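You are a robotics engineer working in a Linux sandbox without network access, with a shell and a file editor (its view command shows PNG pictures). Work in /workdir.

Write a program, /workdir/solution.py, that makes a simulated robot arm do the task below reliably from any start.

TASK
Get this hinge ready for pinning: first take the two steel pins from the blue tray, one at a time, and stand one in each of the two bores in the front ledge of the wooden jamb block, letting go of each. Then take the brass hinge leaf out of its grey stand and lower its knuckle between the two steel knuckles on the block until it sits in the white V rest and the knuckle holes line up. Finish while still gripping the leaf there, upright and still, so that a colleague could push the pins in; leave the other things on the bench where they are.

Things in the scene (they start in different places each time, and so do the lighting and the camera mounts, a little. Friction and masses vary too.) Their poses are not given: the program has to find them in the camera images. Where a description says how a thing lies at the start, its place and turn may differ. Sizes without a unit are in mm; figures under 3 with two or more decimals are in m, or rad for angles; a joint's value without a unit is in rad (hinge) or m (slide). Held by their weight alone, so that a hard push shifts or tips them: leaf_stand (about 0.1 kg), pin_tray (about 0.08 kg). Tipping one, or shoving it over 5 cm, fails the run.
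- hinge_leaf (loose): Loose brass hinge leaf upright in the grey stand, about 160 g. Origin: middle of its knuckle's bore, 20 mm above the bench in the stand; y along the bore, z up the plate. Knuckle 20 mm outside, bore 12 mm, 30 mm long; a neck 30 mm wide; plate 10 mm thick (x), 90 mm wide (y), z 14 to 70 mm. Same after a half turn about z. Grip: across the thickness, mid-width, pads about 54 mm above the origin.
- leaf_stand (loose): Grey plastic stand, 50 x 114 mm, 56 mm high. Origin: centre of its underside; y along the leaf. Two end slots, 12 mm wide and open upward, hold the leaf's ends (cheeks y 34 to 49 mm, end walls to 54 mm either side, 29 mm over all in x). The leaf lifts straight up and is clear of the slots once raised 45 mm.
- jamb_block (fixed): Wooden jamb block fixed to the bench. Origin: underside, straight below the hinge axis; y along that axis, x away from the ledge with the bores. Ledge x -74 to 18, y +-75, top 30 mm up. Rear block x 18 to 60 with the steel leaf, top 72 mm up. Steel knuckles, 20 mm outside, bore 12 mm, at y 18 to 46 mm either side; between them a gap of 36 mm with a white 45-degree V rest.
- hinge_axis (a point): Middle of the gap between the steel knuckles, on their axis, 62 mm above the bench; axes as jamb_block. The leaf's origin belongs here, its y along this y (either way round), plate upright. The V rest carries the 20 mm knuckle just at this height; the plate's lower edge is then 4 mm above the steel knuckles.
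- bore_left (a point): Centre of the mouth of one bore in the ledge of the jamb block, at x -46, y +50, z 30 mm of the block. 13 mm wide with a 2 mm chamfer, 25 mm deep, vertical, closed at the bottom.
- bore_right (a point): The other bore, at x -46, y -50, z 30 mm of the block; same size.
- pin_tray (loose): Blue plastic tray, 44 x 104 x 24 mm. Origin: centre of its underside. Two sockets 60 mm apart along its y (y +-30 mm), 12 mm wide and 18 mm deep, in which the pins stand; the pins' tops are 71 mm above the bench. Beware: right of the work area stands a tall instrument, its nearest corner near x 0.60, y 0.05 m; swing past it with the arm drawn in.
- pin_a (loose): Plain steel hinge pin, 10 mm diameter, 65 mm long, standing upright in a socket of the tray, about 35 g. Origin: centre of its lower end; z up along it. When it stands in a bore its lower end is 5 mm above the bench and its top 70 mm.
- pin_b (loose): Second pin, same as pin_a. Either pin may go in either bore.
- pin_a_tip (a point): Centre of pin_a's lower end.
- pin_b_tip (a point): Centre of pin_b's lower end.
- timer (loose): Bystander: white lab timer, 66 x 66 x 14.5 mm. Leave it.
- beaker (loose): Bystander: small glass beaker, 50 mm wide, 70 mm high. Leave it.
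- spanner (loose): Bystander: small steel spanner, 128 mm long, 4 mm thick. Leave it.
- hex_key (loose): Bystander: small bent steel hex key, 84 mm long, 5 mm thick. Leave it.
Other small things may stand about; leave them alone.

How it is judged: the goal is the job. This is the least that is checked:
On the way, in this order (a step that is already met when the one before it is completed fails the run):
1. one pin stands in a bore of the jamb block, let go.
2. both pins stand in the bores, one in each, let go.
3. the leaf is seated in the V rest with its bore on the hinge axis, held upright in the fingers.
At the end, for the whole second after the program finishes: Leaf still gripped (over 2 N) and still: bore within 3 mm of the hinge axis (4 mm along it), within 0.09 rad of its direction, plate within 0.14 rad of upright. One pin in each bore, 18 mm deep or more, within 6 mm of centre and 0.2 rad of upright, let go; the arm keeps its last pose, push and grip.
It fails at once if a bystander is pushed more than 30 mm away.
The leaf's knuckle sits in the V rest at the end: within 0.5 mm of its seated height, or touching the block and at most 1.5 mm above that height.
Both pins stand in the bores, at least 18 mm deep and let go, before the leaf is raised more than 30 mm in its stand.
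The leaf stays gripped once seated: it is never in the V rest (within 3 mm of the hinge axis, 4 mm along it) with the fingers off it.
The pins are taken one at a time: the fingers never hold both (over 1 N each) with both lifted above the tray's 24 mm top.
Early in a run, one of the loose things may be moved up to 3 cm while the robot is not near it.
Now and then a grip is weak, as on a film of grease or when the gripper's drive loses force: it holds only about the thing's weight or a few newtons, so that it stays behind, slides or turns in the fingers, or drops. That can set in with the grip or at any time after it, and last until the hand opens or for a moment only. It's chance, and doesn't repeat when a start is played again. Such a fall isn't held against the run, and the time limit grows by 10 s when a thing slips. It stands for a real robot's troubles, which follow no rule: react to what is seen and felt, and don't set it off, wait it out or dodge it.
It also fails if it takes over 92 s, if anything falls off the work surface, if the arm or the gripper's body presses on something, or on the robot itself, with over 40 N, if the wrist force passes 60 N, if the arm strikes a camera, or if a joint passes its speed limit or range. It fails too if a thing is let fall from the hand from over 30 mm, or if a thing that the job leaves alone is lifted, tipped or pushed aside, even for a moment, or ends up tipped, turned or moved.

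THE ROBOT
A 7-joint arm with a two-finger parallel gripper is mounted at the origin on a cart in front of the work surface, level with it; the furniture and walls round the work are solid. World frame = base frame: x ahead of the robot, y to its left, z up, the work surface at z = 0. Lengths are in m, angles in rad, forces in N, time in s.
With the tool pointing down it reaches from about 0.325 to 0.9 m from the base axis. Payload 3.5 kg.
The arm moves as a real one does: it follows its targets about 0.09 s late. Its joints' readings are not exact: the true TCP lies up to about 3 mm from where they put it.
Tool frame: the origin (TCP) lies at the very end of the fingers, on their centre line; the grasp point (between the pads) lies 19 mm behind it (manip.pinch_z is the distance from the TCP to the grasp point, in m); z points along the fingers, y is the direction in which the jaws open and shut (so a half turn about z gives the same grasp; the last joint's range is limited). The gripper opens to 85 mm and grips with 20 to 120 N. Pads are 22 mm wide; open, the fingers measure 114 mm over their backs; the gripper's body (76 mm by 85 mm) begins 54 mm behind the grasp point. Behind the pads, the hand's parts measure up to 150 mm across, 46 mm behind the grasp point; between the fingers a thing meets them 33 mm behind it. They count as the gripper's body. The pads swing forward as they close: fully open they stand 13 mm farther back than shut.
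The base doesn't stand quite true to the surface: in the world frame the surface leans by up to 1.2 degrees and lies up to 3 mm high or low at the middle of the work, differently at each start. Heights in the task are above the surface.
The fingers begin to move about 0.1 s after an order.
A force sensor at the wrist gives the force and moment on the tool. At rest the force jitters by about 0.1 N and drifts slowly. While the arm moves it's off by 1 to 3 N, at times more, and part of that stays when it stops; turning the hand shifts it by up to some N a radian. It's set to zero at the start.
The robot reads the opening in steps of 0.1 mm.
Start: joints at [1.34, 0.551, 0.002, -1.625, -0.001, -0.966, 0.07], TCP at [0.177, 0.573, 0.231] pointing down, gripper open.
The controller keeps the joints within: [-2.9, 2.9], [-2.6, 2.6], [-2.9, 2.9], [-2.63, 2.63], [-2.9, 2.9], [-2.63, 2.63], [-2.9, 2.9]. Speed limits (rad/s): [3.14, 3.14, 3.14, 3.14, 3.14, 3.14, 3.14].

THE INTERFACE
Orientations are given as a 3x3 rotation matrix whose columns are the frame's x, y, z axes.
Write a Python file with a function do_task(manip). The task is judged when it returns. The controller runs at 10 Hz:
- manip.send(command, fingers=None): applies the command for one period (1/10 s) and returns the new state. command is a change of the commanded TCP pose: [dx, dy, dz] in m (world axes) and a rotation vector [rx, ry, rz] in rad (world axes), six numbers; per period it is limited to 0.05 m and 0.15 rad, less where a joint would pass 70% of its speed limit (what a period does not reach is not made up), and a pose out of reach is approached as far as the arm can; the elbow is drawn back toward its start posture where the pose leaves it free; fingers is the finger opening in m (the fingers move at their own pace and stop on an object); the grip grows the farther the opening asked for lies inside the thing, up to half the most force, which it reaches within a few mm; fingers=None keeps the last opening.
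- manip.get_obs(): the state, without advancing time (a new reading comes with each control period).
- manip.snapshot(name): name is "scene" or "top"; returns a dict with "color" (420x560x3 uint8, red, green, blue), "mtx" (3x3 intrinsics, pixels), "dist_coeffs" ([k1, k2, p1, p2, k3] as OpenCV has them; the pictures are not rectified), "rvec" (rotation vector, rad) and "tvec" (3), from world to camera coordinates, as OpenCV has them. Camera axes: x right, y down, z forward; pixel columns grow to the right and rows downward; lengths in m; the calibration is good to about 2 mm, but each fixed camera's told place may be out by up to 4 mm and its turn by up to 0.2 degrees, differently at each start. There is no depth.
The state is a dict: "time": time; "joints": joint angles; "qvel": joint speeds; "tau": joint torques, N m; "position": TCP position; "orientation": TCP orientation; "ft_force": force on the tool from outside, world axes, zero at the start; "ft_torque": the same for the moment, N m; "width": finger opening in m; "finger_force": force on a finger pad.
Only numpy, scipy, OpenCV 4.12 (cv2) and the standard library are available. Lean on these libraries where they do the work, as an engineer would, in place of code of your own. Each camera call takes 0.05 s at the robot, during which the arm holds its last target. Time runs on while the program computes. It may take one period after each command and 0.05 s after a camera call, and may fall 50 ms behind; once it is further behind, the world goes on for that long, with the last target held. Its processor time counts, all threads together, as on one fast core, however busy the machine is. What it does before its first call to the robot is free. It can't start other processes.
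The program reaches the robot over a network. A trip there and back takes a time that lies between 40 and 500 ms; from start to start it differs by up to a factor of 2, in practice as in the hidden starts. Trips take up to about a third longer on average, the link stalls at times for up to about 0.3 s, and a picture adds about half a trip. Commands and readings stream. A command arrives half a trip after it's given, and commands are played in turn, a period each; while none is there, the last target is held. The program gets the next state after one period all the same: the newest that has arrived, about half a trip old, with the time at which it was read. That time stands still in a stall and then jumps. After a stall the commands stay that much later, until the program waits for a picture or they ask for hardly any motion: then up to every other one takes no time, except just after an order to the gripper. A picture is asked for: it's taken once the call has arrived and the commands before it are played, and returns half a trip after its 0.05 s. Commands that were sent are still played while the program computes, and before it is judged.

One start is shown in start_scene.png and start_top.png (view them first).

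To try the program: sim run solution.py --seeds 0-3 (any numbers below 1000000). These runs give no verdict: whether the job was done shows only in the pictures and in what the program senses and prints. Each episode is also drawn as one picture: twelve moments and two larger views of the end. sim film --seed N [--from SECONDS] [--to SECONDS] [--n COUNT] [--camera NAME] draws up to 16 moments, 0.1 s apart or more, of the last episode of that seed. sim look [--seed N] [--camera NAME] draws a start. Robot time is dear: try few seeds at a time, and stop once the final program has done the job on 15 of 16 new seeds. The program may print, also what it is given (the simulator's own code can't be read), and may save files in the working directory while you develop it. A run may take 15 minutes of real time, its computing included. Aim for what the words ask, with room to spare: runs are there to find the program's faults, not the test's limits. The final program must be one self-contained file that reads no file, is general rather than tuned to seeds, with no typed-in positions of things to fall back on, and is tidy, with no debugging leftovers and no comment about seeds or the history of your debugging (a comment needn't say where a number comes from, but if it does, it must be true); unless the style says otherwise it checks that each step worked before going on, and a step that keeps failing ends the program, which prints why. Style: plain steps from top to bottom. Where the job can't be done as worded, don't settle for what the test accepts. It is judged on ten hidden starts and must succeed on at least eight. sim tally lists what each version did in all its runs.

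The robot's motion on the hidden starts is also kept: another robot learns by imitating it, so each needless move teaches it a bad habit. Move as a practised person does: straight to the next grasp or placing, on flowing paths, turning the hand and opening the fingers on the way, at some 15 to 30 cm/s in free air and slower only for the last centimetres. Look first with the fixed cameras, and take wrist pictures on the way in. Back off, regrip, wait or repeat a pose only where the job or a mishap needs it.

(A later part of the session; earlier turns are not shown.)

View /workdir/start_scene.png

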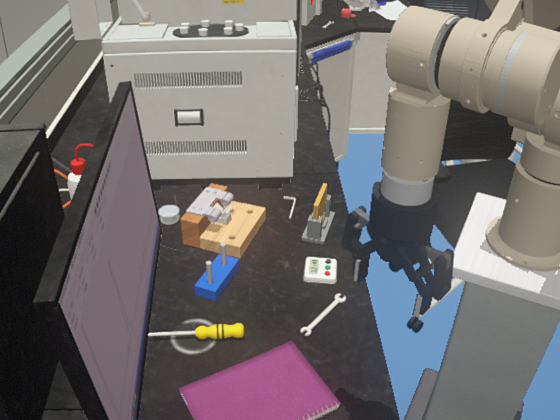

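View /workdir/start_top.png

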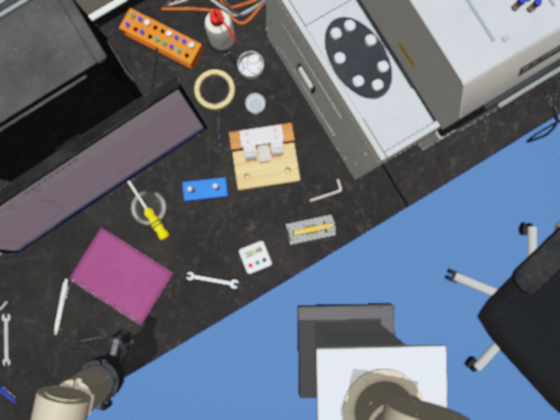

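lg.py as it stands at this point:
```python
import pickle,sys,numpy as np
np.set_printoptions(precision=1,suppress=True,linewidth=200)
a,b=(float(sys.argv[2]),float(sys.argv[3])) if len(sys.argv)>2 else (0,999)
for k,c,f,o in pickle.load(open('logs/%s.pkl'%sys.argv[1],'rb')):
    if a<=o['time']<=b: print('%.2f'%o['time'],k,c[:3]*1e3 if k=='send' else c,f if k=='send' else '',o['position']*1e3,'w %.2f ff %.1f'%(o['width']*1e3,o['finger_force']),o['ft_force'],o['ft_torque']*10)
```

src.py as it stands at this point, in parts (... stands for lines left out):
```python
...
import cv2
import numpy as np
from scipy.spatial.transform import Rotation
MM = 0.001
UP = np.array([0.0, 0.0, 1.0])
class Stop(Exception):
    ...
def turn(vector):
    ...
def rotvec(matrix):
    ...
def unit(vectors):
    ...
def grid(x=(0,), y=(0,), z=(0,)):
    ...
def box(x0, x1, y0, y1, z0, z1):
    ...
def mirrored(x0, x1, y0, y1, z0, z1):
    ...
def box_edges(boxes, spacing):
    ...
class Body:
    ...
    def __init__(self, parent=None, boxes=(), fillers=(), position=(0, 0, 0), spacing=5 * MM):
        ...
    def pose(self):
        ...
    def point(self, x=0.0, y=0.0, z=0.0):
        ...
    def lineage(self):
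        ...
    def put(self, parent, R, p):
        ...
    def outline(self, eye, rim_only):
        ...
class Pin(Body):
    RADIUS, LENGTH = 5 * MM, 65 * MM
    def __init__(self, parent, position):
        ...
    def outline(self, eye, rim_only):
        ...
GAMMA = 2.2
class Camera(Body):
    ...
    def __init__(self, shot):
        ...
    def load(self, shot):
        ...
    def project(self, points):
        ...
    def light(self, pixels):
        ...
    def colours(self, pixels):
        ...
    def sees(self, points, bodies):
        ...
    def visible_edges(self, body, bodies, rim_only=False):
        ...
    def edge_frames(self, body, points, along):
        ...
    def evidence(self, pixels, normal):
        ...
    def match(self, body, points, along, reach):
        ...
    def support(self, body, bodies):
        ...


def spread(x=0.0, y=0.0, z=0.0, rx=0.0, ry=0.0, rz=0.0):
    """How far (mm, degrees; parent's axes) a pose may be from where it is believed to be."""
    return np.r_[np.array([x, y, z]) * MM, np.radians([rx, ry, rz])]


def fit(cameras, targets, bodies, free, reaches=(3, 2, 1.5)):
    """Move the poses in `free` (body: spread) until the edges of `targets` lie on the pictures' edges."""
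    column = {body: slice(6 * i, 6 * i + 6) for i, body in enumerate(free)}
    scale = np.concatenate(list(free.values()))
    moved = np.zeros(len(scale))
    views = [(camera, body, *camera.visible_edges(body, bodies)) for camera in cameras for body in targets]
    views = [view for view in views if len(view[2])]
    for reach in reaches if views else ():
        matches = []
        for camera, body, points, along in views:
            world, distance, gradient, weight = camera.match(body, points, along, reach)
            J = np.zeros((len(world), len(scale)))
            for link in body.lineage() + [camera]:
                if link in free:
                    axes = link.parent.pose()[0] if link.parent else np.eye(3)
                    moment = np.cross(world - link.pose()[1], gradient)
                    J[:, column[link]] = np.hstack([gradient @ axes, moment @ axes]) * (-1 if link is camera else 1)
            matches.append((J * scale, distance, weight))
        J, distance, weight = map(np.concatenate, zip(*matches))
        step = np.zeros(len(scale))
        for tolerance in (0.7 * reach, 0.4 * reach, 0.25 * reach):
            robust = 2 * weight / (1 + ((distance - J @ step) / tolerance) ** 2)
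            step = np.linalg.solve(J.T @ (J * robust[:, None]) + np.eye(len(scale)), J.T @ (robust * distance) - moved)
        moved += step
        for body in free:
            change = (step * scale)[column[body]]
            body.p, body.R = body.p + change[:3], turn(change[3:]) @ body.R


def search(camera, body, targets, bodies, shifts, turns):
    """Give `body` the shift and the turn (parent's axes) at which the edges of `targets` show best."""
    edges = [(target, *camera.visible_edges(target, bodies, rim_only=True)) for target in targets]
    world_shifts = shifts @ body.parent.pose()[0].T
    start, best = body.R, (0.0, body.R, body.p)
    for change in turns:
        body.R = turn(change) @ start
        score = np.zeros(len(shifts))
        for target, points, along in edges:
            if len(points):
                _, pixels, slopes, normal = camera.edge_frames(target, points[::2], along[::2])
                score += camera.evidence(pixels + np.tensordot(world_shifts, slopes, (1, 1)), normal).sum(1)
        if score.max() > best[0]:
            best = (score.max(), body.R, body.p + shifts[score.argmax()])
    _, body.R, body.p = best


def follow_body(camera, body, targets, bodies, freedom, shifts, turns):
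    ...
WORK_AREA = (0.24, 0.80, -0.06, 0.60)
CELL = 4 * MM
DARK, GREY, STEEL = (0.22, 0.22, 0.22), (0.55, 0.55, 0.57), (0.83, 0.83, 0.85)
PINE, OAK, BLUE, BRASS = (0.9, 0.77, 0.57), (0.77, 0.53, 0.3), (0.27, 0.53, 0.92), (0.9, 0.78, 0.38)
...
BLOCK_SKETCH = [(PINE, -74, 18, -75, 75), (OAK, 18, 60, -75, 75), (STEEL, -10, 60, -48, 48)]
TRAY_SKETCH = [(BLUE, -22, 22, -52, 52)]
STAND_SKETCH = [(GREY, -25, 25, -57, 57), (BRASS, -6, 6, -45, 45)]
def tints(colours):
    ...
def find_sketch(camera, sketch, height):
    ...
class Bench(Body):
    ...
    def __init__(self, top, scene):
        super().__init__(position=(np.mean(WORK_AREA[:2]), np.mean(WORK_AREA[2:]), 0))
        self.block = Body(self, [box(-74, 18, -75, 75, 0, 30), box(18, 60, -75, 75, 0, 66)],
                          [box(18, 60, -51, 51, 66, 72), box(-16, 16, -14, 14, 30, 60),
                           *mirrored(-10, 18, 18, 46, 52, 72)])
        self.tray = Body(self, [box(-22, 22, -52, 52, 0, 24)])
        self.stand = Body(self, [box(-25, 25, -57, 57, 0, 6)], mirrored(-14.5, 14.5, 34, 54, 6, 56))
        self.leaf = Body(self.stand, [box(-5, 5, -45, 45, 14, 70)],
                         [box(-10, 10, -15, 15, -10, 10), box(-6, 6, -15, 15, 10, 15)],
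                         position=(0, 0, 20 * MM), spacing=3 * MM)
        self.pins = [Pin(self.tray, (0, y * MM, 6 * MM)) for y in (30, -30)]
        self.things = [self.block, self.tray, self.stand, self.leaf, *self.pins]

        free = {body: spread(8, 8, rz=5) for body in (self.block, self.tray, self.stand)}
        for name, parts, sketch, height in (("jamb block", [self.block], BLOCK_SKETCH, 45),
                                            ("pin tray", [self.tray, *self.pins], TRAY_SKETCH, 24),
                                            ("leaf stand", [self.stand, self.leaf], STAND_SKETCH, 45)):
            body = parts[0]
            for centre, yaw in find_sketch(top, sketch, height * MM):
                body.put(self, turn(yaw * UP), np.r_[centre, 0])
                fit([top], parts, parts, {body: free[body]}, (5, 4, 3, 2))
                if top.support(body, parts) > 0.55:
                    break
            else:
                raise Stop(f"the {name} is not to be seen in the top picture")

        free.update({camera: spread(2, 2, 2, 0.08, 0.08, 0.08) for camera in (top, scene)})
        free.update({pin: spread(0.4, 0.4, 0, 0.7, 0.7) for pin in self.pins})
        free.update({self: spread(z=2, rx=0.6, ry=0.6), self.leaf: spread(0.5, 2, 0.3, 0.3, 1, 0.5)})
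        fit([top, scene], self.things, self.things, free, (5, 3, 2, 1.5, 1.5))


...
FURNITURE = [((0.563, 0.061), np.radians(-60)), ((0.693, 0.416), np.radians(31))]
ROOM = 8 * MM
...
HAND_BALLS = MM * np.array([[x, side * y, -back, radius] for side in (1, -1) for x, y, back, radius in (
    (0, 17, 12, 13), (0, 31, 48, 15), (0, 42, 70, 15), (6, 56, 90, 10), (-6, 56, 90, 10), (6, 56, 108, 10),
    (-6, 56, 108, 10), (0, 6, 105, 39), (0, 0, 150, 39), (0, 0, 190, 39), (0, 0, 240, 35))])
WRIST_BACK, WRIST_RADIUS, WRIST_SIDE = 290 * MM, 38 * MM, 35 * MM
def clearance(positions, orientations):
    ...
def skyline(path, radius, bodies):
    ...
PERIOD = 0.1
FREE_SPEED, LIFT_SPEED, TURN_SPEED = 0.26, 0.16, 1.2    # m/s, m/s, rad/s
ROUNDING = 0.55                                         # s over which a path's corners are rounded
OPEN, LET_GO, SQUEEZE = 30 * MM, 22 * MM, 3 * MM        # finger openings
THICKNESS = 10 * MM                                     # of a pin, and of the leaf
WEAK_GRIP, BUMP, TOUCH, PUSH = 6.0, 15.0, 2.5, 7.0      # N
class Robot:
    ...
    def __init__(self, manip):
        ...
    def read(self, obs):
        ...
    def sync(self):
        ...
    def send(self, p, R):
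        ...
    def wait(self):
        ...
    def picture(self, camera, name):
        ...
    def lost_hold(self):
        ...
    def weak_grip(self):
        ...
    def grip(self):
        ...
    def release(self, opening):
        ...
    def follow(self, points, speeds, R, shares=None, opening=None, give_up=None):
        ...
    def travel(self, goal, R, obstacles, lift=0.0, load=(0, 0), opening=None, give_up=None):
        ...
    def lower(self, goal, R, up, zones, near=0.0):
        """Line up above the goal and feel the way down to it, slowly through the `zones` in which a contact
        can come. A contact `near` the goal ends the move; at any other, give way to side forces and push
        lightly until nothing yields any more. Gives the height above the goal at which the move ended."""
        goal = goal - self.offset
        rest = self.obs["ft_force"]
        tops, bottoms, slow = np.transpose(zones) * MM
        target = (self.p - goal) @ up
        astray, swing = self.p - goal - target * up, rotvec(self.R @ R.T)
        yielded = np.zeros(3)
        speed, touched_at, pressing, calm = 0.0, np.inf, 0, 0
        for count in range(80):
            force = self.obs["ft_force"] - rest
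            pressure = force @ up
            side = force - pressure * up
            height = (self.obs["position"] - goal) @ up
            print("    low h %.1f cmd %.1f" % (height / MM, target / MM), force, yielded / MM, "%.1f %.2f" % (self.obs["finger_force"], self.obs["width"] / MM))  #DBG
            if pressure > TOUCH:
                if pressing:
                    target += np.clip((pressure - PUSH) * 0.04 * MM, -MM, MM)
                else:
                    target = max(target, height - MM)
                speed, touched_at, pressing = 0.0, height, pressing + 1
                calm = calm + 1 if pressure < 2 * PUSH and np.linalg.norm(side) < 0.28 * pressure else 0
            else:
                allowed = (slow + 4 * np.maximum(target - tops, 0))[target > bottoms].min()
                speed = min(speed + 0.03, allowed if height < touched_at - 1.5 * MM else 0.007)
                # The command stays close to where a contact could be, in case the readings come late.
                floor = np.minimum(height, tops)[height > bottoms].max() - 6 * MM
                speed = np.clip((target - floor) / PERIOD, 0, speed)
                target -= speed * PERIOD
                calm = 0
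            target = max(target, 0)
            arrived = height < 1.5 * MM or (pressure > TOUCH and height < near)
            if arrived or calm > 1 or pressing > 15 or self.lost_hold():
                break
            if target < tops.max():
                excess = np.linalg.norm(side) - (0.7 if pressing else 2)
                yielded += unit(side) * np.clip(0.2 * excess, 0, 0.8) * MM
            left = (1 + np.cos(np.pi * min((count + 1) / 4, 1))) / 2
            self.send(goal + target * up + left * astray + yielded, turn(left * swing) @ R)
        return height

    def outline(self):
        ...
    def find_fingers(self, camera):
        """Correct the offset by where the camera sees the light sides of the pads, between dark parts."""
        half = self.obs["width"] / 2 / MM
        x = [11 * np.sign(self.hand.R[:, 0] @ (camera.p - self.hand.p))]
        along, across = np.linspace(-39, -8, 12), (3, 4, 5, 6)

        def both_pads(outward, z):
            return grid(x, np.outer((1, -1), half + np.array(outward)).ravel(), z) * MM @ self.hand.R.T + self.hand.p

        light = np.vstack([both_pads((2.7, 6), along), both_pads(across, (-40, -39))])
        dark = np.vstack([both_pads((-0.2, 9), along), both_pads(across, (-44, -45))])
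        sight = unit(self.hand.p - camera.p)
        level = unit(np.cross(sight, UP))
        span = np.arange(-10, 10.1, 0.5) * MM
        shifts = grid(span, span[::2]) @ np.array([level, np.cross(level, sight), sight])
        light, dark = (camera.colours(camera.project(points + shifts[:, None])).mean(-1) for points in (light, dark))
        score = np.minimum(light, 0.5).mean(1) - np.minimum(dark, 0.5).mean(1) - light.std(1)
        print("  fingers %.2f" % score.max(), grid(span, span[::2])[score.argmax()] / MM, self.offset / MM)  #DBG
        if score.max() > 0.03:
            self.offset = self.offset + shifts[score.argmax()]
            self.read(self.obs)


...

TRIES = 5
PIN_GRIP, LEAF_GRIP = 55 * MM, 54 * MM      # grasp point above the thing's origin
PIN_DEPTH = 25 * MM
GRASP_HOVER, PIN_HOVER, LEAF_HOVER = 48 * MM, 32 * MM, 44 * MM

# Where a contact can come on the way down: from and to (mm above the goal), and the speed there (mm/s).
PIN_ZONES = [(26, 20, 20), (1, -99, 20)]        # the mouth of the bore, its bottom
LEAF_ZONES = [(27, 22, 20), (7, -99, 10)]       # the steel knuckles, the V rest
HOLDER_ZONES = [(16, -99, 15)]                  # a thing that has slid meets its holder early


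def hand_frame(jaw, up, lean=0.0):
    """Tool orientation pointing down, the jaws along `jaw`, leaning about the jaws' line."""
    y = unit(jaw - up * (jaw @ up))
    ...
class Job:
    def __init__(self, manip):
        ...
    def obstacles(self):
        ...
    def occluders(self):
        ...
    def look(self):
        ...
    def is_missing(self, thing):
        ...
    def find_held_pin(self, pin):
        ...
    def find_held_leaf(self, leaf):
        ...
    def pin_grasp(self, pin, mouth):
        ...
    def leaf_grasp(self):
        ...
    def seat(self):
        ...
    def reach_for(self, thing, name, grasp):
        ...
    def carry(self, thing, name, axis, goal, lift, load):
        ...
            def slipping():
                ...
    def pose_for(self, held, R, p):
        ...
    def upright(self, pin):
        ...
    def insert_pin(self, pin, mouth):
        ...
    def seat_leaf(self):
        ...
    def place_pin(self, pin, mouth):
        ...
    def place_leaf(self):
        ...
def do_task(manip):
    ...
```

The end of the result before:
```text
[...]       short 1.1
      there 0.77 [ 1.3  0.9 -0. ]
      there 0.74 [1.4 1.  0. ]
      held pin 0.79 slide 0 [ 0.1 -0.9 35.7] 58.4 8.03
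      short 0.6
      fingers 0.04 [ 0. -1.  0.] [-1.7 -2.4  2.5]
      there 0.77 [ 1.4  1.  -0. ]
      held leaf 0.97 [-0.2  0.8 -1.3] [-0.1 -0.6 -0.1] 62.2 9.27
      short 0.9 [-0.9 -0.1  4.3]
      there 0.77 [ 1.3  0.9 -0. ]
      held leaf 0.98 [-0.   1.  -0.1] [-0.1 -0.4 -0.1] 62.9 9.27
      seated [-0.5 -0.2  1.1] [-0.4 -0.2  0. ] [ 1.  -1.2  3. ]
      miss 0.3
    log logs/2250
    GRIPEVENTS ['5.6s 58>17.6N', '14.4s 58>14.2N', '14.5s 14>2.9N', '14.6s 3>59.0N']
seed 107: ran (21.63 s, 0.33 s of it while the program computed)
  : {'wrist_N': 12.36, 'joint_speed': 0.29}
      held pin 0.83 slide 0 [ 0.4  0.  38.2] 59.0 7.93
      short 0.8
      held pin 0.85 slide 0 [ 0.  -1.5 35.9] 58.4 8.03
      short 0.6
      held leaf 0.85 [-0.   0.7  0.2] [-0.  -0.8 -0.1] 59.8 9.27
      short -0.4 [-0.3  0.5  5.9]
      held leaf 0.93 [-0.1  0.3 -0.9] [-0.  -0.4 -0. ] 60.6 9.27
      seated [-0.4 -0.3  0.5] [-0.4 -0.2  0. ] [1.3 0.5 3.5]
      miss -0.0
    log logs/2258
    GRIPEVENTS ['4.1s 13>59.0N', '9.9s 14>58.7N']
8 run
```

```bash
cd /workdir; awk '/^seed 105: /,/^seed 106/' last.txt | head -60; python3 lg.py 2242 2 7
```

View /workdir/logs/2242.png

```text
seed 105: ran (36.43 s, 0.31 s of it while the program computed)
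  peaks (forces smoothed over 0.04 s; joint_speed as a share of its limit): {'wrist_N': 46.61, 'joint_speed': 0.28}
  printed:
      search 0.47 -> 0.96 [  1.5 -20.8   0. ]
      track 0.96 [  1.5 -20.8]
      search 0.57 -> 0.82 [ -2.1 -12.4   0. ]
      track 0.82 [ -2.1 -12.4]
      fingers 0.14 [3.5 6.  0. ] [0. 0. 0.]
    take t=2.5
      there 1.00 [ 1.3  0.4 -0. ]
      track 0.98 [ 0.1 -0.1]
      track 0.91 [-0.6  1.4]
      fingers 0.14 [-1.  0.  0.] [-0.7 -5.2  4.6]
    take t=3.3
      there 1.00 [ 1.2  0.3 -0. ]
      grip 8.4 53.3 [-0.7 -0.3  4.8]
      track 0.97 [-0.1 -0.1]
      track 0.95 [0.2 1.7]
      held pin 0.78 slide -1 [ 0.2 -2.2 37.2] 58.4 8.24
    pin t=6.4
        low h 55.2 cmd 56.2 [0. 0. 0.] [0. 0. 0.] 58.4 8.24
        low h 55.3 cmd 53.2 [-0.1 -0.5 -0.7] [0. 0. 0.] 58.4 8.24
        low h 54.9 cmd 47.2 [-0.1 -0.4 -0. ] [0. 0. 0.] 58.4 8.24
        low h 50.0 cmd 38.2 [ 0.  -0.5  0.1] [0. 0. 0.] 58.4 8.24
        low h 42.3 cmd 31.3 [0.5 0.8 0.5] [0. 0. 0.] 58.4 8.24
        low h 32.9 cmd 27.2 [ 0.4 -0.1 -1. ] [0. 0. 0.] 58.4 8.24
        low h 26.8 cmd 24.7 [ 0.5  0.3 -0.6] [0. 0. 0.] 58.4 8.24
        low h 24.6 cmd 22.7 [-0.4 -0.6 -0.3] [0. 0. 0.] 58.4 8.24
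        low h 23.2 cmd 20.7 [-0.1 -0.3 -0.1] [0. 0. 0.] 58.4 8.24
        low h 21.3 cmd 18.7 [ 0.1 -0.2 -0.2] [0. 0. 0.] 58.4 8.24
        low h 20.7 cmd 15.3 [-3.3 -0.1 22. ] [0. 0. 0.] 60.7 8.24
        low h 20.4 cmd 19.7 [-7.8 -0.  46.7] [-0.5 -0.1  0. ] 63.7 8.24
        low h 20.6 cmd 20.7 [-4.1 -0.2 26.9] [-1.3 -0.2  0. ] 61.4 8.24
        low h 20.9 cmd 21.5 [ 0.6 -0.5  6.7] [-2.  -0.4  0. ] 58.9 8.24
        low h 21.0 cmd 21.5 [0.5 0.  2.8] [-2.  -0.4  0. ] 58.6 8.24
      short 21.0
    The pin did not go in; trying again.
      track 0.98 [-0. -0.]
      track 0.96 [0.3 0.3]
      held pin 0.91 slide 0 [ 0.1 -1.2 36.7] 58.4 8.24
    pin t=8.5
        low h 38.9 cmd 39.1 [0. 0. 0.] [0. 0. 0.] 58.4 8.24
        low h 38.9 cmd 36.1 [-0.1  0.1  0.3] [0. 0. 0.] 58.4 8.24
        low h 37.4 cmd 30.1 [-0.7 -0.5  0.5] [0. 0. 0.] 58.4 8.24
        low h 32.1 cmd 26.5 [0.6 0.6 1.1] [0. 0. 0.] 58.4 8.24
        low h 26.1 cmd 24.3 [-0.1  0.2 -0.1] [0. 0. 0.] 58.4 8.24
        low h 23.6 cmd 22.3 [-0.1 -0.1 -0.2] [0. 0. 0.] 58.4 8.24
        low h 22.4 cmd 20.3 [-0.1 -0.3  0.5] [0. 0. 0.] 58.4 8.24
        low h 21.4 cmd 18.3 [-2.8  0.2 13. ] [0. 0. 0.] 59.6 8.24
        low h 21.2 cmd 20.4 [-5.6  0.8 30.4] [-0.4 -0.   0. ] 61.7 8.24
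        low h 21.2 cmd 21.3 [-3.7  1.  22. ] [-1.2 -0.   0. ] 60.9 8.24
        low h 21.4 cmd 21.9 [-0.3  0.5  9.2] [-1.8  0.   0. ] 59.2 8.24
        low h 21.5 cmd 22.0 [ 0.6 -0.1  4.4] [-1.8  0.   0. ] 58.7 8.24
      short 21.5
    The pin did not go in; trying again.
      track 0.98 [0. 0.]
      track 0.96 [0.1 0.4]
      held pin 1.00 slide 1 [ 0.1 -1.3 36.3] 58.4 8.24
    pin t=10.3
        low h 38.4 cmd 38.7 [0. 0. 0.] [0. 0. 0.] 58.4 8.24
2.06 send [19.9 -6.5 -8.7] 0.03 [459.1 480.2 107.2] w 29.97 ff 0.0 [-2.1  0.2 -1. ] [ 0.2 -0.2  0.4]
2.16 send [13.4 -4.4 -5.8] 0.03 [480.6 473.   97.6] w 29.97 ff 0.0 [-0.5 -0.1 -0. ] [ 0.2 -0.4  0.4]
2.25 send [ 5.8 -1.9 -2.5] 0.03 [495.7 467.   90.4] w 29.97 ff 0.0 [ 0.6 -1.  -0.1] [-0.2 -0.6  0.5]
2.36 send [ 1.  -0.3 -0.5] 0.03 [505.4 463.3  85.6] w 29.97 ff 0.0 [ 0.4 -1.1 -0.5] [-0.1 -0.6  0.5]
2.48 shot scene  [507.1 464.9  85.7] w 29.97 ff 0.0 [-1.1  0.4  0.5] [ 0.6 -0.1  0.4]
2.67 send [ 0.1 -1.  -0.2] 0.03 [507.  465.3  86.6] w 29.97 ff 0.0 [-0.6  0.1  0.2] [ 0.3 -0.2  0.4]
2.77 send [ 0.3 -3.7 -0.8] 0.03 [506.9 464.4  86.6] w 29.97 ff 0.0 [-1.3 -0.1  0.4] [ 0.4 -0.   0.5]
2.87 send [ 0.5 -5.3 -1.1] 0.03 [507.6 462.5  86.5] w 29.97 ff 0.0 [-0.4  0.8  0.5] [ 0.6 -0.2  0.3]
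2.98 send [ 0.3 -4.  -0.8] 0.03 [507.9 459.6  85.8] w 29.97 ff 0.0 [-0.5 -0.4  0.1] [ 0.3 -0.4  0.3]
3.08 send [ 0.1 -1.1 -0.2] 0.03 [507.  457.2  84.8] w 29.97 ff 0.0 [-1.8 -0.1 -0.3] [0.7 0.2 0.5]
3.28 shot scene  [508.8 449.4  83.8] w 29.97 ff 0.0 [-0.9 -0.5  0.1] [ 0.3 -0.1  0.4]
3.38 send [-0.  -0.  -0.4] 0.03 [509.  449.4  83.8] w 29.97 ff 0.0 [-1.  -0.2  0.4] [ 0.3 -0.3  0.4]
3.48 send [-0.2 -0.2 -2.3] 0.03 [508.8 449.   83.7] w 29.97 ff 0.0 [-1.3  0.2  0.3] [ 0.1 -0.1  0.5]
3.58 send [-0.3 -0.4 -6.2] 0.03 [508.9 449.3  82.3] w 29.97 ff 0.0 [-1.2  0.4  0.6] [ 0.3 -0.1  0.5]
3.68 send [ -0.2  -0.5 -10.3] 0.03 [509.2 449.8  77.5] w 29.97 ff 0.0 [-1.1 -0.3  1.2] [ 0.4 -0.1  0.4]
3.78 send [ -0.1  -0.4 -12. ] 0.03 [508.9 449.4  68. ] w 29.97 ff 0.0 [-0.9 -0.8 -0.1] [ 0.4 -0.2  0.5]
3.88 send [-0.  -0.3 -9.7] 0.03 [507.8 448.3  55.2] w 29.97 ff 0.0 [-1.5 -0.8  0.5] [ 0.3 -0.2  0.4]
3.98 send [-0.  -0.1 -5.2] 0.03 [507.1 447.4  44.5] w 29.97 ff 0.0 [-1.4 -0.7  0.3] [ 0.3 -0.1  0.4]
4.08 send [-0.  -0.  -1.7] 0.03 [507.  447.1  37.1] w 29.97 ff 0.0 [-1.2 -0.3 -0.1] [ 0.3 -0.2  0.4]
4.17 send [-0.  -0.  -0.2] 0.03 [507.1 447.   35.2] w 29.97 ff 0.0 [-1.1 -0.5 -0. ] [ 0.2 -0.1  0.4]
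4.28 send [0. 0. 0.] 0.003 [507.5 447.4  35.6] w 29.97 ff 0.0 [-0.9 -0.1  0. ] [ 0.2 -0.1  0.5]
4.38 send [0. 0. 0.] 0.003 [507.9 447.8  36.1] w 22.87 ff 0.0 [-0.8  0.1 -0.2] [ 0.2 -0.2  0.4]
4.48 send [0. 0. 0.] 0.003 [508.1 447.8  36.1] w 8.45 ff 53.3 [-0.7 -0.3  4.8] [ 0.3 -0.1  0.4]
4.58 send [-0.  -0.   0.7] 0.003 [508.2 447.9  36.2] w 8.24 ff 58.4 [-1.2 -0.3  2.6] [-0.2  0.8  0.3]
4.67 send [0.  0.  4.1] 0.003 [508.2 447.9  36.2] w 8.24 ff 58.4 [-0.4 -0.2  0.7] [ 0.  -0.7  0.3]
4.78 send [0.  0.  9.4] 0.003 [506.9 447.1  37.2] w 8.24 ff 58.4 [-1.  -0.4 -0.8] [ 0.3 -0.   0.4]
4.88 send [ 0.  0. 14.] 0.003 [506.7 446.9  44.2] w 8.24 ff 58.4 [-1.5  0.  -1.3] [ 0.  -0.   0.3]
4.98 send [ 0.   0.  15.9] 0.003 [507.5 447.3  59.2] w 8.24 ff 58.4 [-0.5  0.5 -2.1] [ 0.2 -0.1  0.4]
5.08 send [ 0.  0. 16.] 0.003 [508.2 447.8  76.1] w 8.24 ff 58.4 [-1.3  0.3 -0.3] [ 0.2 -0.3  0.6]
5.18 send [-0.2 -1.2 15.3] 0.003 [508.5 447.7  92.7] w 8.24 ff 58.4 [-0.5  1.4 -0.3] [ 0.4 -0.2  0.3]
5.28 send [-1.1 -6.6 11.9] 0.003 [508.  447.2 107.9] w 8.24 ff 58.4 [-1.5 -0.3 -0.5] [ 0.3 -0.2  0.5]
5.38 send [ -2.5 -15.1   6.6] 0.003 [506.9 444.8 119.7] w 8.24 ff 58.4 [-1.6  0.5 -0.3] [ 1.  -0.   0.5]
5.47 send [ -3.7 -22.5   2. ] 0.003 [504.6 432.3 127.9] w 8.24 ff 58.4 [-1.7  0.3 -0.6] [0.7 0.2 0.4]
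5.58 send [ -4.2 -25.4   0.1] 0.003 [501.2 408.9 131.4] w 8.24 ff 58.4 [-0.5 -0.4  0.2] [ 0.3 -0.1  0.4]
5.67 send [ -4.1 -24.9  -0.5] 0.003 [497.6 386.  132.2] w 8.24 ff 58.4 [ 0.2  0.5 -1.1] [ 0.5 -0.2  0.4]
5.78 send [ -3.3 -20.5  -3.2] 0.003 [493.3 358.2 132.2] w 8.24 ff 58.4 [-2.  -0.7 -0.7] [ 0.  -0.2  0.4]
5.88 send [ -2.  -12.2  -8.2] 0.003 [490.2 336.2 130.6] w 8.24 ff 58.4 [ 0.7 -0.7 -1.1] [-0.1 -0.1  0.4]
5.97 send [ -0.7  -4.  -11.2] 0.003 [488.5 322.3 125.4] w 8.24 ff 58.4 [-0.2 -1.1 -0.3] [-0.2 -0.3  0.3]
6.08 send [-0.1 -0.4 -8.6] 0.003 [487.5 315.8 114.3] w 8.24 ff 58.4 [-0.1 -0.1  0.1] [-0.  -0.5  0.4]
6.17 send [ 0.   0.  -3.7] 0.003 [486.2 314.9 102.9] w 8.24 ff 58.4 [-1.1  0.2 -0.7] [ 0.4 -0.1  0.2]
6.28 send [ 0.   0.  -0.6] 0.003 [485.6 314.4  95.7] w 8.24 ff 58.4 [-0.8 -0.6 -1.1] [ 0.2 -0.1  0.3]
6.41 shot scene  [486.  314.8  94.9] w 8.24 ff 58.4 [-0.8 -0.   0. ] [ 0.3 -0.1  0.4]
6.50 send [ 0.3  0.1 -3. ] 0.003 [486.1 314.9  95. ] w 8.24 ff 58.4 [-0.9 -0.5 -0.7] [ 0.2 -0.   0.3]
6.61 send [ 0.7  0.2 -6. ] 0.003 [487.  315.4  94.5] w 8.24 ff 58.4 [-1.  -0.4  0. ] [ 0.4 -0.2  0.3]
6.71 send [ 0.7  0.2 -9. ] 0.003 [487.4 315.5  89.7] w 8.24 ff 58.4 [-0.8 -0.5  0.1] [ 0.2 -0.2  0.2]
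6.80 send [ 0.3 -0.  -6.9] 0.003 [488.1 315.8  81.9] w 8.24 ff 58.4 [-0.3  0.8  0.5] [ 0.5 -0.2  0.2]
6.90 send [-0.  -0.1 -4.1] 0.003 [487.7 315.3  72.5] w 8.24 ff 58.4 [-0.5 -0.1 -0.9] [ 0.3 -0.1  0.4]
```

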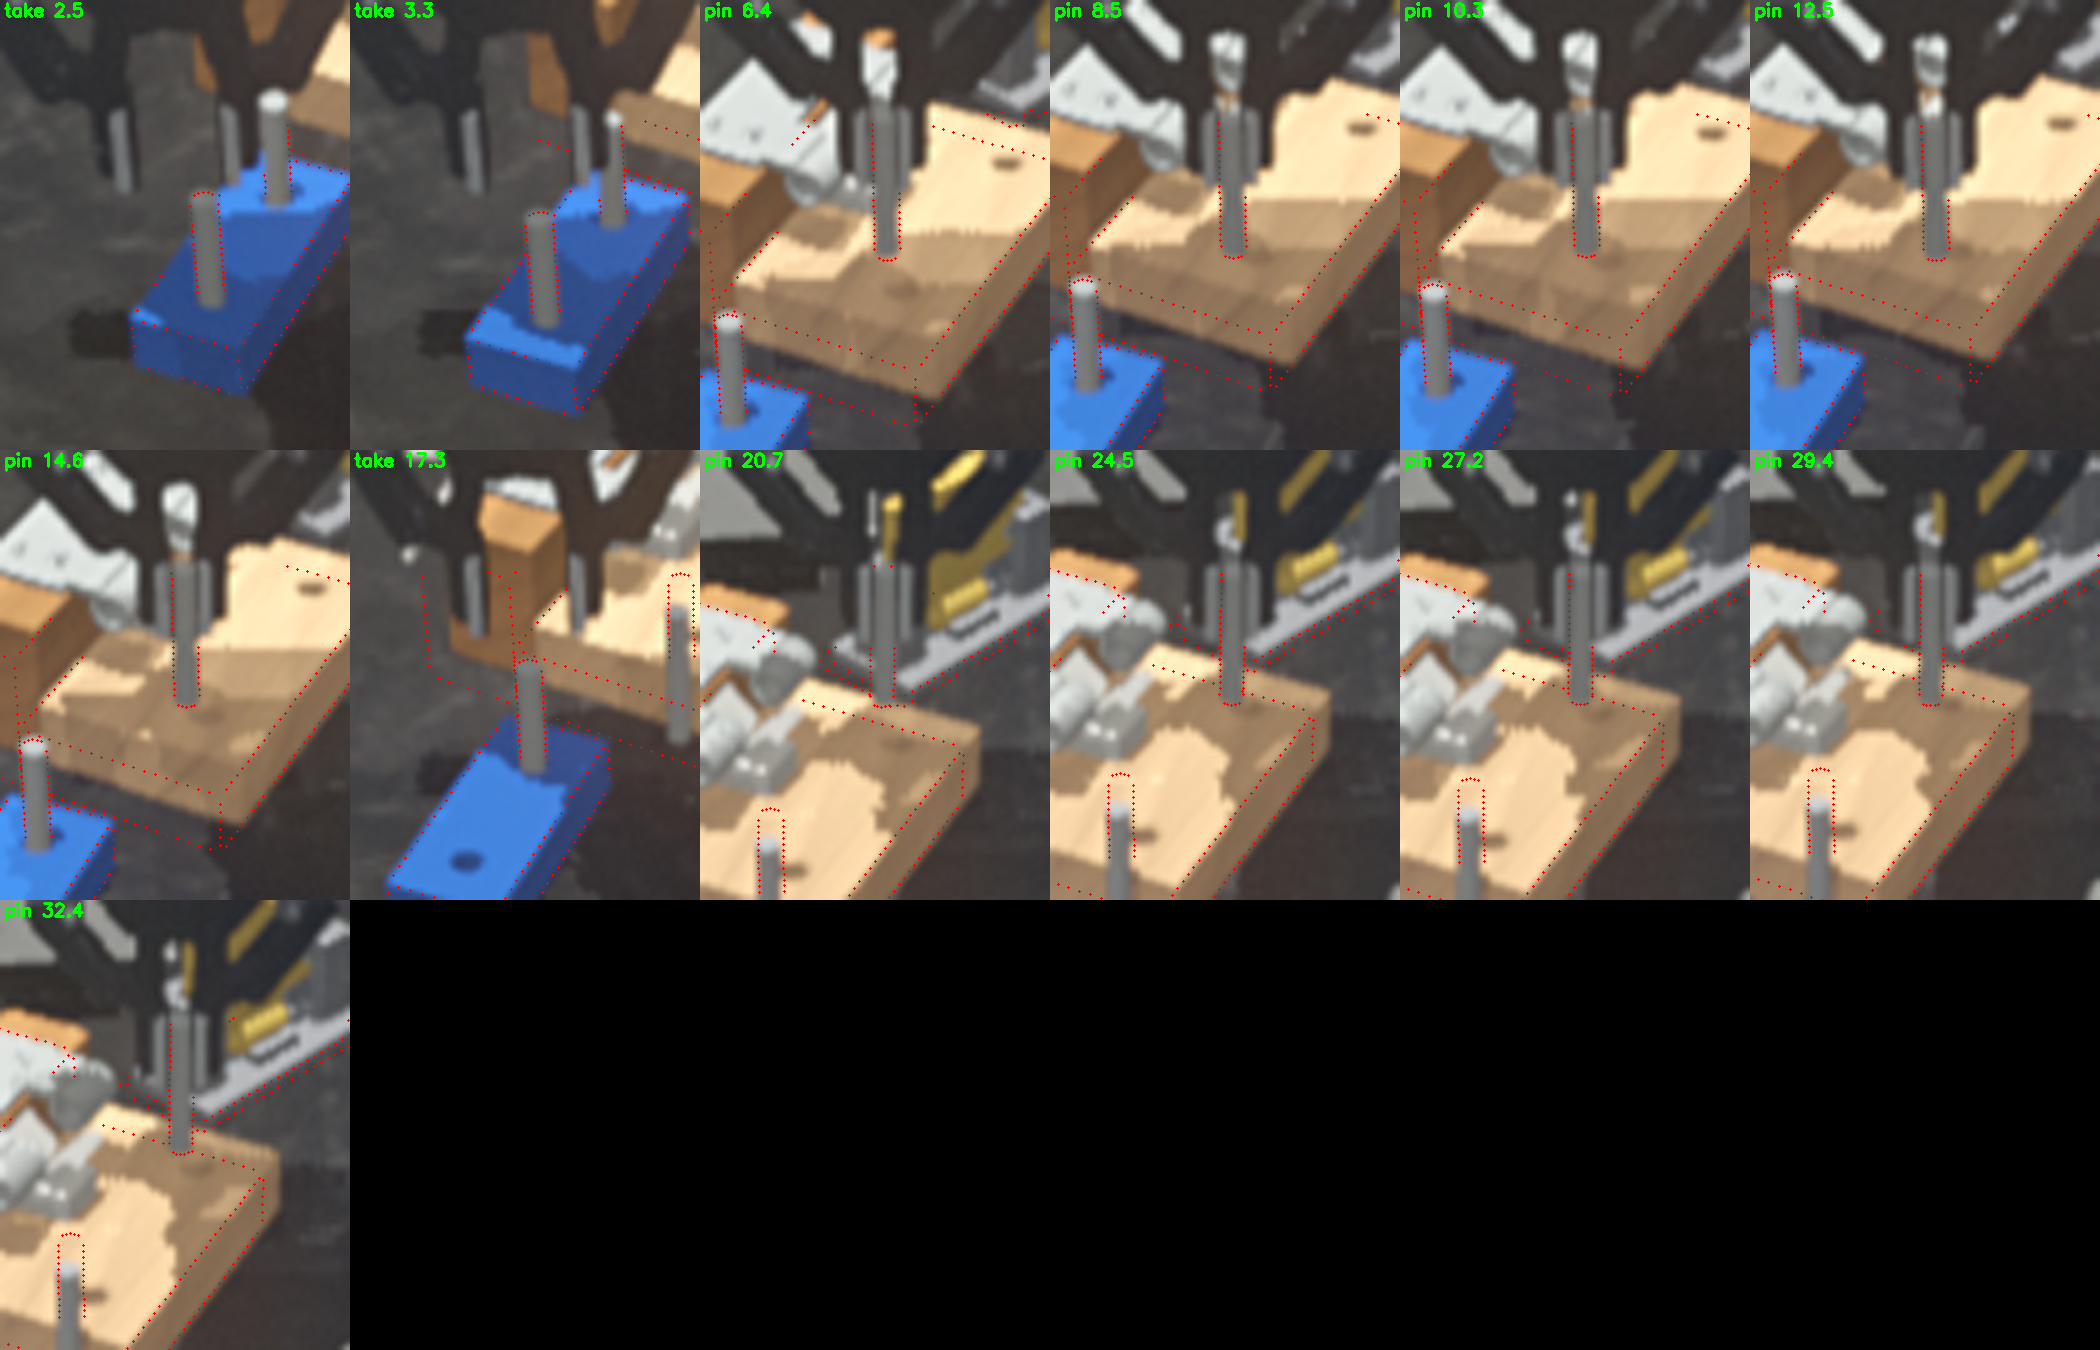

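```bash
cd /workdir; cat > tb.py <<'E'
import pickle,glob,time,sys
exec(open('src.py').read());np.set_printoptions(precision=1,suppress=True,linewidth=200)
cv2.setNumThreads(1)
def overlay(cam,bodies,box,k=4):
    im=np.clip(255*cam.image[box[1]:box[3],box[0]:box[2],::-1]**(1/GAMMA),0,255).astype(np.uint8)
    im=cv2.resize(im,None,fx=k,fy=k,interpolation=cv2.INTER_CUBIC)
    for b in bodies:
        pts,al=cam.visible_edges(b,bodies);R,p=b.pose()
        for q in (cam.project(pts@R.T+p)-box[:2]+.5)*k: cv2.circle(im,(int(q[0]),int(q[1])),1,(0,0,255),-1)
    return im
def shots(f):
    d=pickle.load(open(f,'rb'))
    return (d['top'],d['scene']) if isinstance(d,dict) else (d[0][2],d[1][2])
if __name__=='__main__':
  for f in sys.argv[1:]:
    a,c=shots(f);top,sc=Camera(a),Camera(c);p0,p1=top.p.copy(),sc.p.copy();t=time.process_time()
    try:b=Bench(top,sc)
    except Stop as e: print(f,e);continue
    print(f[5:9],'%.2f'%(time.process_time()-t),np.array([[cam.support(o,b.things) for o in b.things] for cam in(top,sc)]).ravel()*100//1,'%.1f'%(b.p[2]*1e3),np.degrees(rotvec(b.R))[:2],(top.p-p0)*1e3,(sc.p-p1)*1e3)
  cv2.imwrite('z.png',np.hstack([overlay(top,b.things,np.array((140,110,370,310))),overlay(sc,b.things,np.array((130,140,360,340)))]))
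E
OMP_NUM_THREADS=1 python3 tb.py logs/2242.pkl
```

View /workdir/z.png

```text
2242 0.18 [100. 100.  98.  73. 100. 100.  43.  48.  15.  66.  40.  40.] 1.5 [-1.6  0.1] [-0.   1.4 -0.9] [ 0.  -1.7 -0.6]
```

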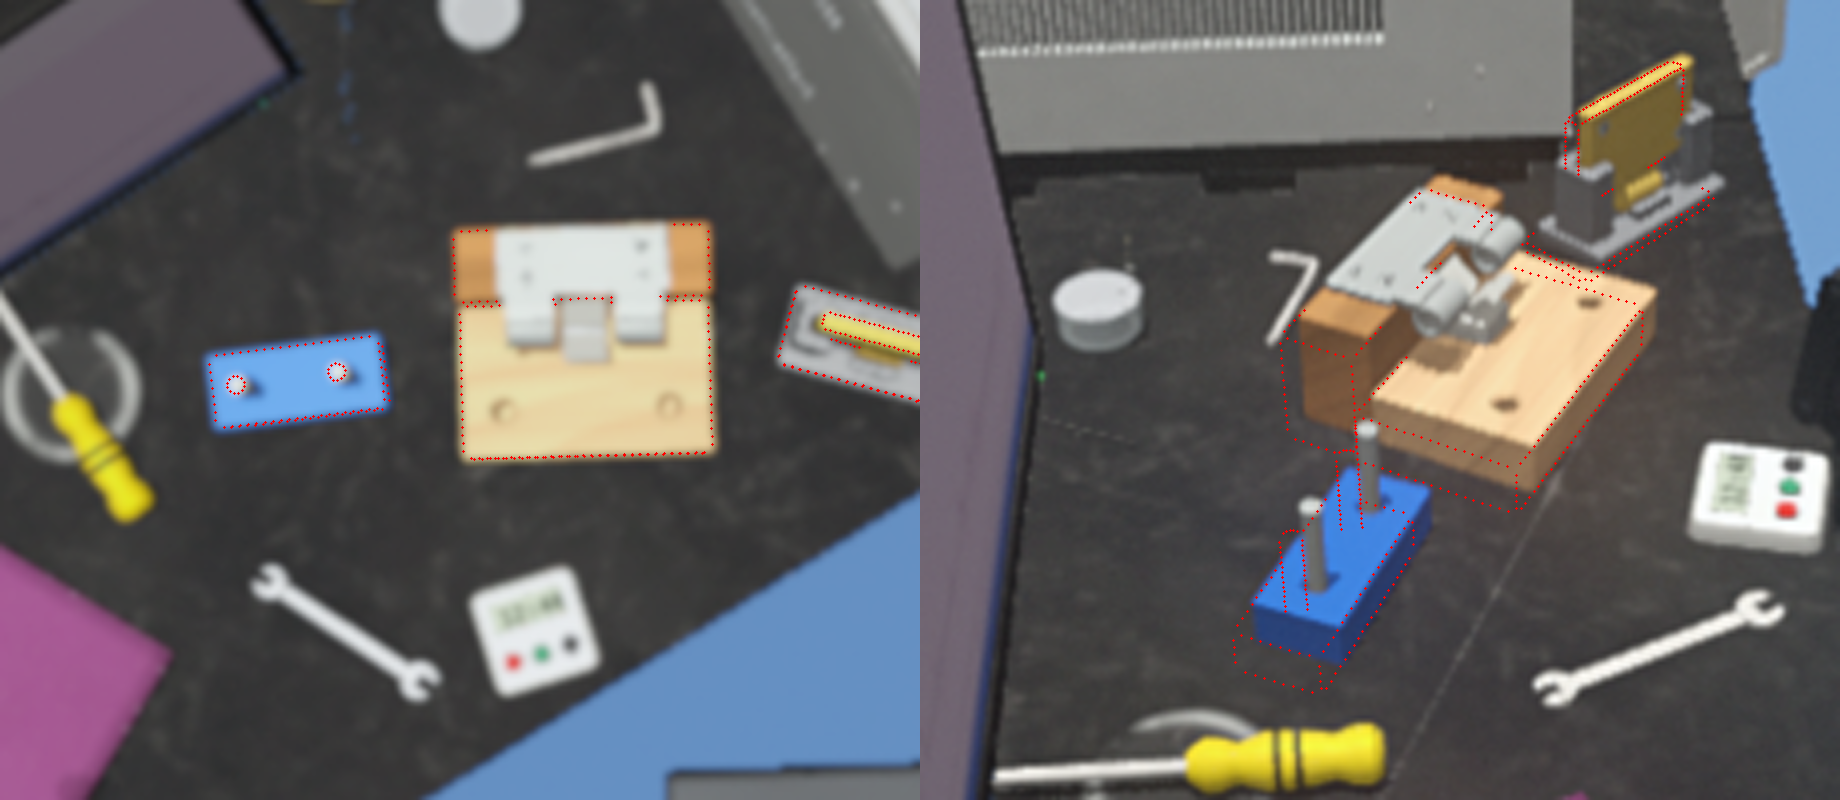

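```bash
cd /workdir; python3 - <<'E'
s=open('src.py').read()
def rep(a,b,n=1):
    global s
    assert s.count(a)==n,(a,s.count(a)); s=s.replace(a,b)
rep('''def fit(cameras, targets, bodies, free, reaches=(3, 2, 1.5)):
    """Move the poses in `free` (body: spread) until the edges of `targets` lie on the pictures' edges."""
''','''def fit(cameras, targets, bodies, free, reaches=(3, 2, 1.5), first_guess=()):
    """Move the poses in `free` (body: spread) until the edges of `targets` lie on the pictures' edges.
    `first_guess` lists (body, shift) to start from; the spreads still count from the poses before it."""
''')
rep('''    moved = np.zeros(len(scale))
''','''    moved = np.zeros(len(scale))
    for body, shift in first_guess:
        body.p = body.p + shift
        moved[column[body]][:3] = shift / free[body][:3]
''')
rep('''        free.update({camera: spread(2''','''        # The told poses of the two cameras can disagree by more than the fit reaches.
        middle, span = self.p, np.arange(-26, 27, 1.5) * MM
        search(scene, self, self.things, self.things, grid(span, span) @ scene.R.T, grid())
        disagreement, self.p = middle - self.p, middle

        free.update({camera: spread(2''')
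rep('''free, (5, 3, 2, 1.5, 1.5))
''','''free, (3, 2.5, 2, 1.5, 1.5), [(scene, disagreement)])
        if min(camera.support(self.block, self.things) for camera in (top, scene)) < 0.55:
            raise Stop("the two cameras do not agree on where the jamb block is")
''')
rep("world_shifts = shifts @ body.parent.pose()[0].T","world_shifts = shifts @ body.parent.pose()[0].T if body.parent else shifts")
rep("np.arange(-10, 10.1, 0.5) * MM","np.arange(-13, 13.1, 0.5) * MM")
rep("[target > bottoms].min()","[height > bottoms].min()")
rep("[height > bottoms].max() - 6 * MM","[height > bottoms].max() - 5 * MM")
rep("PIN_ZONES = [(26, 20, 20), (1, -99, 20)]","PIN_ZONES = [(26, 19.5, 20), (3, -99, 20)]")
rep("(1, -99, 20)","(1, -99, 20)",0)
rep("LEAF_ZONES = [(27, 22, 20)","LEAF_ZONES = [(27, 21, 20)")
rep("speed = min(speed + 0.03, allowed","speed = min(speed + (0.03 if target > tops.max() else 0.015), allowed")
open('src.py','w').write(s)
E
python3 - <<'E'
import glob,pickle,os
seen={}
for f in sorted(glob.glob('/workdir/logs/*.pkl')):
    d=pickle.load(open(f,'rb'));seen.setdefault(tuple(d[0][2]['tvec']),f[9:])
open('/workdir/uniq.txt','w').write(' '.join(seen.values()))
E
OMP_NUM_THREADS=1 python3 tb.py $(cat uniq.txt) logs/2242.pkl
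```

```text
1383 0.19 [ 98. 100. 100. 100. 100. 100.  96. 100.  40.  98. 100. 100.] 0.7 [0.6 0.1] [-1.8 -1.1 -2.2] [2.4 1.5 1.4]
1384 0.19 [ 85. 100. 100. 100. 100. 100.  93. 100.  47.  98.  97. 100.] -0.9 [-0.   0.8] [ 1.  -1.3 -1.9] [-1.4  1.9  2.8]
1565 0.19 [100. 100. 100. 100. 100. 100.  96.  96.  17.  95.  97.  97.] 1.2 [-0.5  0.8] [ 0.8 -0.9 -1.1] [-1.2  1.3 -0.1]
1566 0.19 [100. 100. 100.  93. 100. 100.  93.  98.   7.  92.  97. 100.] -0.0 [-0.  -1.2] [ 0.5  0.7 -1.3] [-0.9 -0.8  1.3]
1567 0.19 [ 99. 100. 100. 100. 100. 100.  97.  98.  40.  98.  80.  88.] -1.6 [ 0.7 -0.2] [-0.9 -0.  -2.4] [1.1 0.  4. ]
1569 0.19 [ 99. 100. 100.  71. 100. 100.  94.  85.  23.  75. 100. 100.] -0.2 [0.7 0.1] [ 0.9 -0.6 -0.6] [-1.4  0.9  0.8]
1598 0.19 [ 84. 100.  92.  71. 100. 100.  94.  98.  10.  90.  97. 100.] 0.5 [-0.7 -0.8] [ 0.  -1.5 -1.4] [-0.1  2.2  0.9]
1606 0.19 [100. 100.  93. 100. 100. 100.  97.  96.  35.  93. 100. 100.] 0.7 [0.2 0.5] [-0.9 -0.6 -1.5] [1.2 0.9 0.8]
1760 0.19 [ 85. 100.  94. 100. 100. 100.  85. 100.  40.  96. 100. 100.] 1.7 [0.1 0.7] [ 0.9  0.2 -1.6] [-1.3 -0.1 -0.1]
1763 0.19 [100. 100.  94.  67. 100. 100.  95.  96.  40.  91. 100.  82.] 0.6 [ 0.8 -0.6] [-1.  -0.5 -2.2] [1.2 0.6 1.7]
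1915 0.19 [ 98. 100.  91.  93. 100. 100.  95.  93.  41.  95. 100. 100.] 1.1 [-0.2  0.4] [ 0.9 -0.3 -1.9] [-1.3  0.5  0.8]
1916 0.19 [ 98. 100.  96.  73. 100. 100.  96. 100.  30.  84.  97.  97.] -0.7 [-0.4  0.4] [-1.7 -0.4 -1.6] [2.2 0.6 2.3]
1918 0.19 [ 99. 100.  91.  84. 100. 100.  96. 100.  72. 100. 100.  97.] 0.9 [0.4 0.6] [-0.2 -0.5 -1.3] [0.3 0.6 0.4]
1919 0.19 [ 99. 100.  94. 100. 100. 100.  94.  96.  87.  96. 100.  97.] -1.0 [-0.5 -0.3] [ 0.4 -0.2 -1.2] [-0.7  0.4  2.2]
1947 0.19 [ 98. 100.  98.  69. 100. 100.  98. 100.  42.  93. 100. 100.] -0.0 [-0.3 -0.6] [ 0.7 -0.9 -1.7] [-1.2  1.3  1.7]
1955 0.19 [ 99. 100. 100.  95. 100. 100.  96.  80.  43.  93.  65.  63.] -1.2 [ 1.  -0.4] [-0.5 -1.5 -2.4] [0.5 2.  3.6]
1963 0.19 [ 86. 100.  94.  71. 100. 100.  87.  94.  30.  95. 100. 100.] 0.0 [-0.6 -0. ] [ 0.8  0.5 -2.7] [-1.1 -0.7  2.7]
1966 0.19 [ 83. 100.  96.  95. 100. 100.  88.  96.  41.  98. 100.  97.] 0.7 [ 0.7 -0.1] [ 2.  -0.7 -2. ] [-2.8  1.   1.2]
2110 0.19 [ 98.  98.  96.  71. 100. 100.  97. 100.  90.  91. 100. 100.] 1.5 [-0.7 -0.8] [-0.1  0.3 -1.4] [ 0.  -0.3 -0.1]
2111 0.19 [ 89. 100. 100.  80. 100. 100.  90.  98.  30.  95.  97. 100.] 2.1 [-0.4  0.9] [-0.6 -1.4 -2.2] [0.7 1.9 0. ]
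2193 0.20 [ 81. 100.  91.  97. 100. 100.  91.  96.  94.  88. 100. 100.] 0.8 [-0.2  0.6] [ 0.7  0.5 -1. ] [-0.9 -0.5  0.2]
2198 0.19 [ 89. 100. 100. 100. 100. 100.  94. 100.  92.  95. 100. 100.] -1.0 [ 0.7 -0. ] [-0.9 -1.  -1.8] [1.2 1.4 2.8]
2199 0.19 [ 81. 100.  91.  84. 100. 100.  95.  96.  37.  93. 100. 100.] -0.0 [ 0.1 -0.5] [-0.8 -3.1 -1.7] [0.9 4.3 1.7]
2200 0.19 [ 94. 100.  94.  65. 100. 100.  96.  96.  25.  93. 100.  94.] -0.7 [-0.7 -1. ] [ 0.3  0.9 -1. ] [-0.6 -1.1  1.7]
2233 0.19 [ 90. 100.  98.  97. 100. 100.  94.  98.  40. 100.  97. 100.] -0.5 [0.4 0.6] [ 1.1 -0.4 -0.6] [-1.6  0.5  1. ]
2242 0.19 [100. 100.  98.  65. 100. 100.  95.  96.   5.  90. 100.  97.] 2.9 [-0.3  0.4] [-0.5 -2.6 -1.8] [ 0.6  3.6 -1.1]
2250 0.19 [ 99. 100.  94.  80.  75. 100.  98.  98.  74.  95.  97. 100.] -0.6 [ 0.5 -0.6] [ 1.4 -0.3 -0.1] [-2.   0.5  0.7]
2258 0.19 [100. 100.  98.  93. 100. 100.  95.  98.  50.  95. 100. 100.] -0.5 [-0.6  0.3] [ 0.4  0.2 -1. ] [-0.6 -0.1  1.5]
2242 0.19 [100. 100.  98.  65. 100. 100.  95.  96.   5.  90. 100.  97.] 2.9 [-0.3  0.4] [-0.5 -2.6 -1.8] [ 0.6  3.6 -1.1]
```

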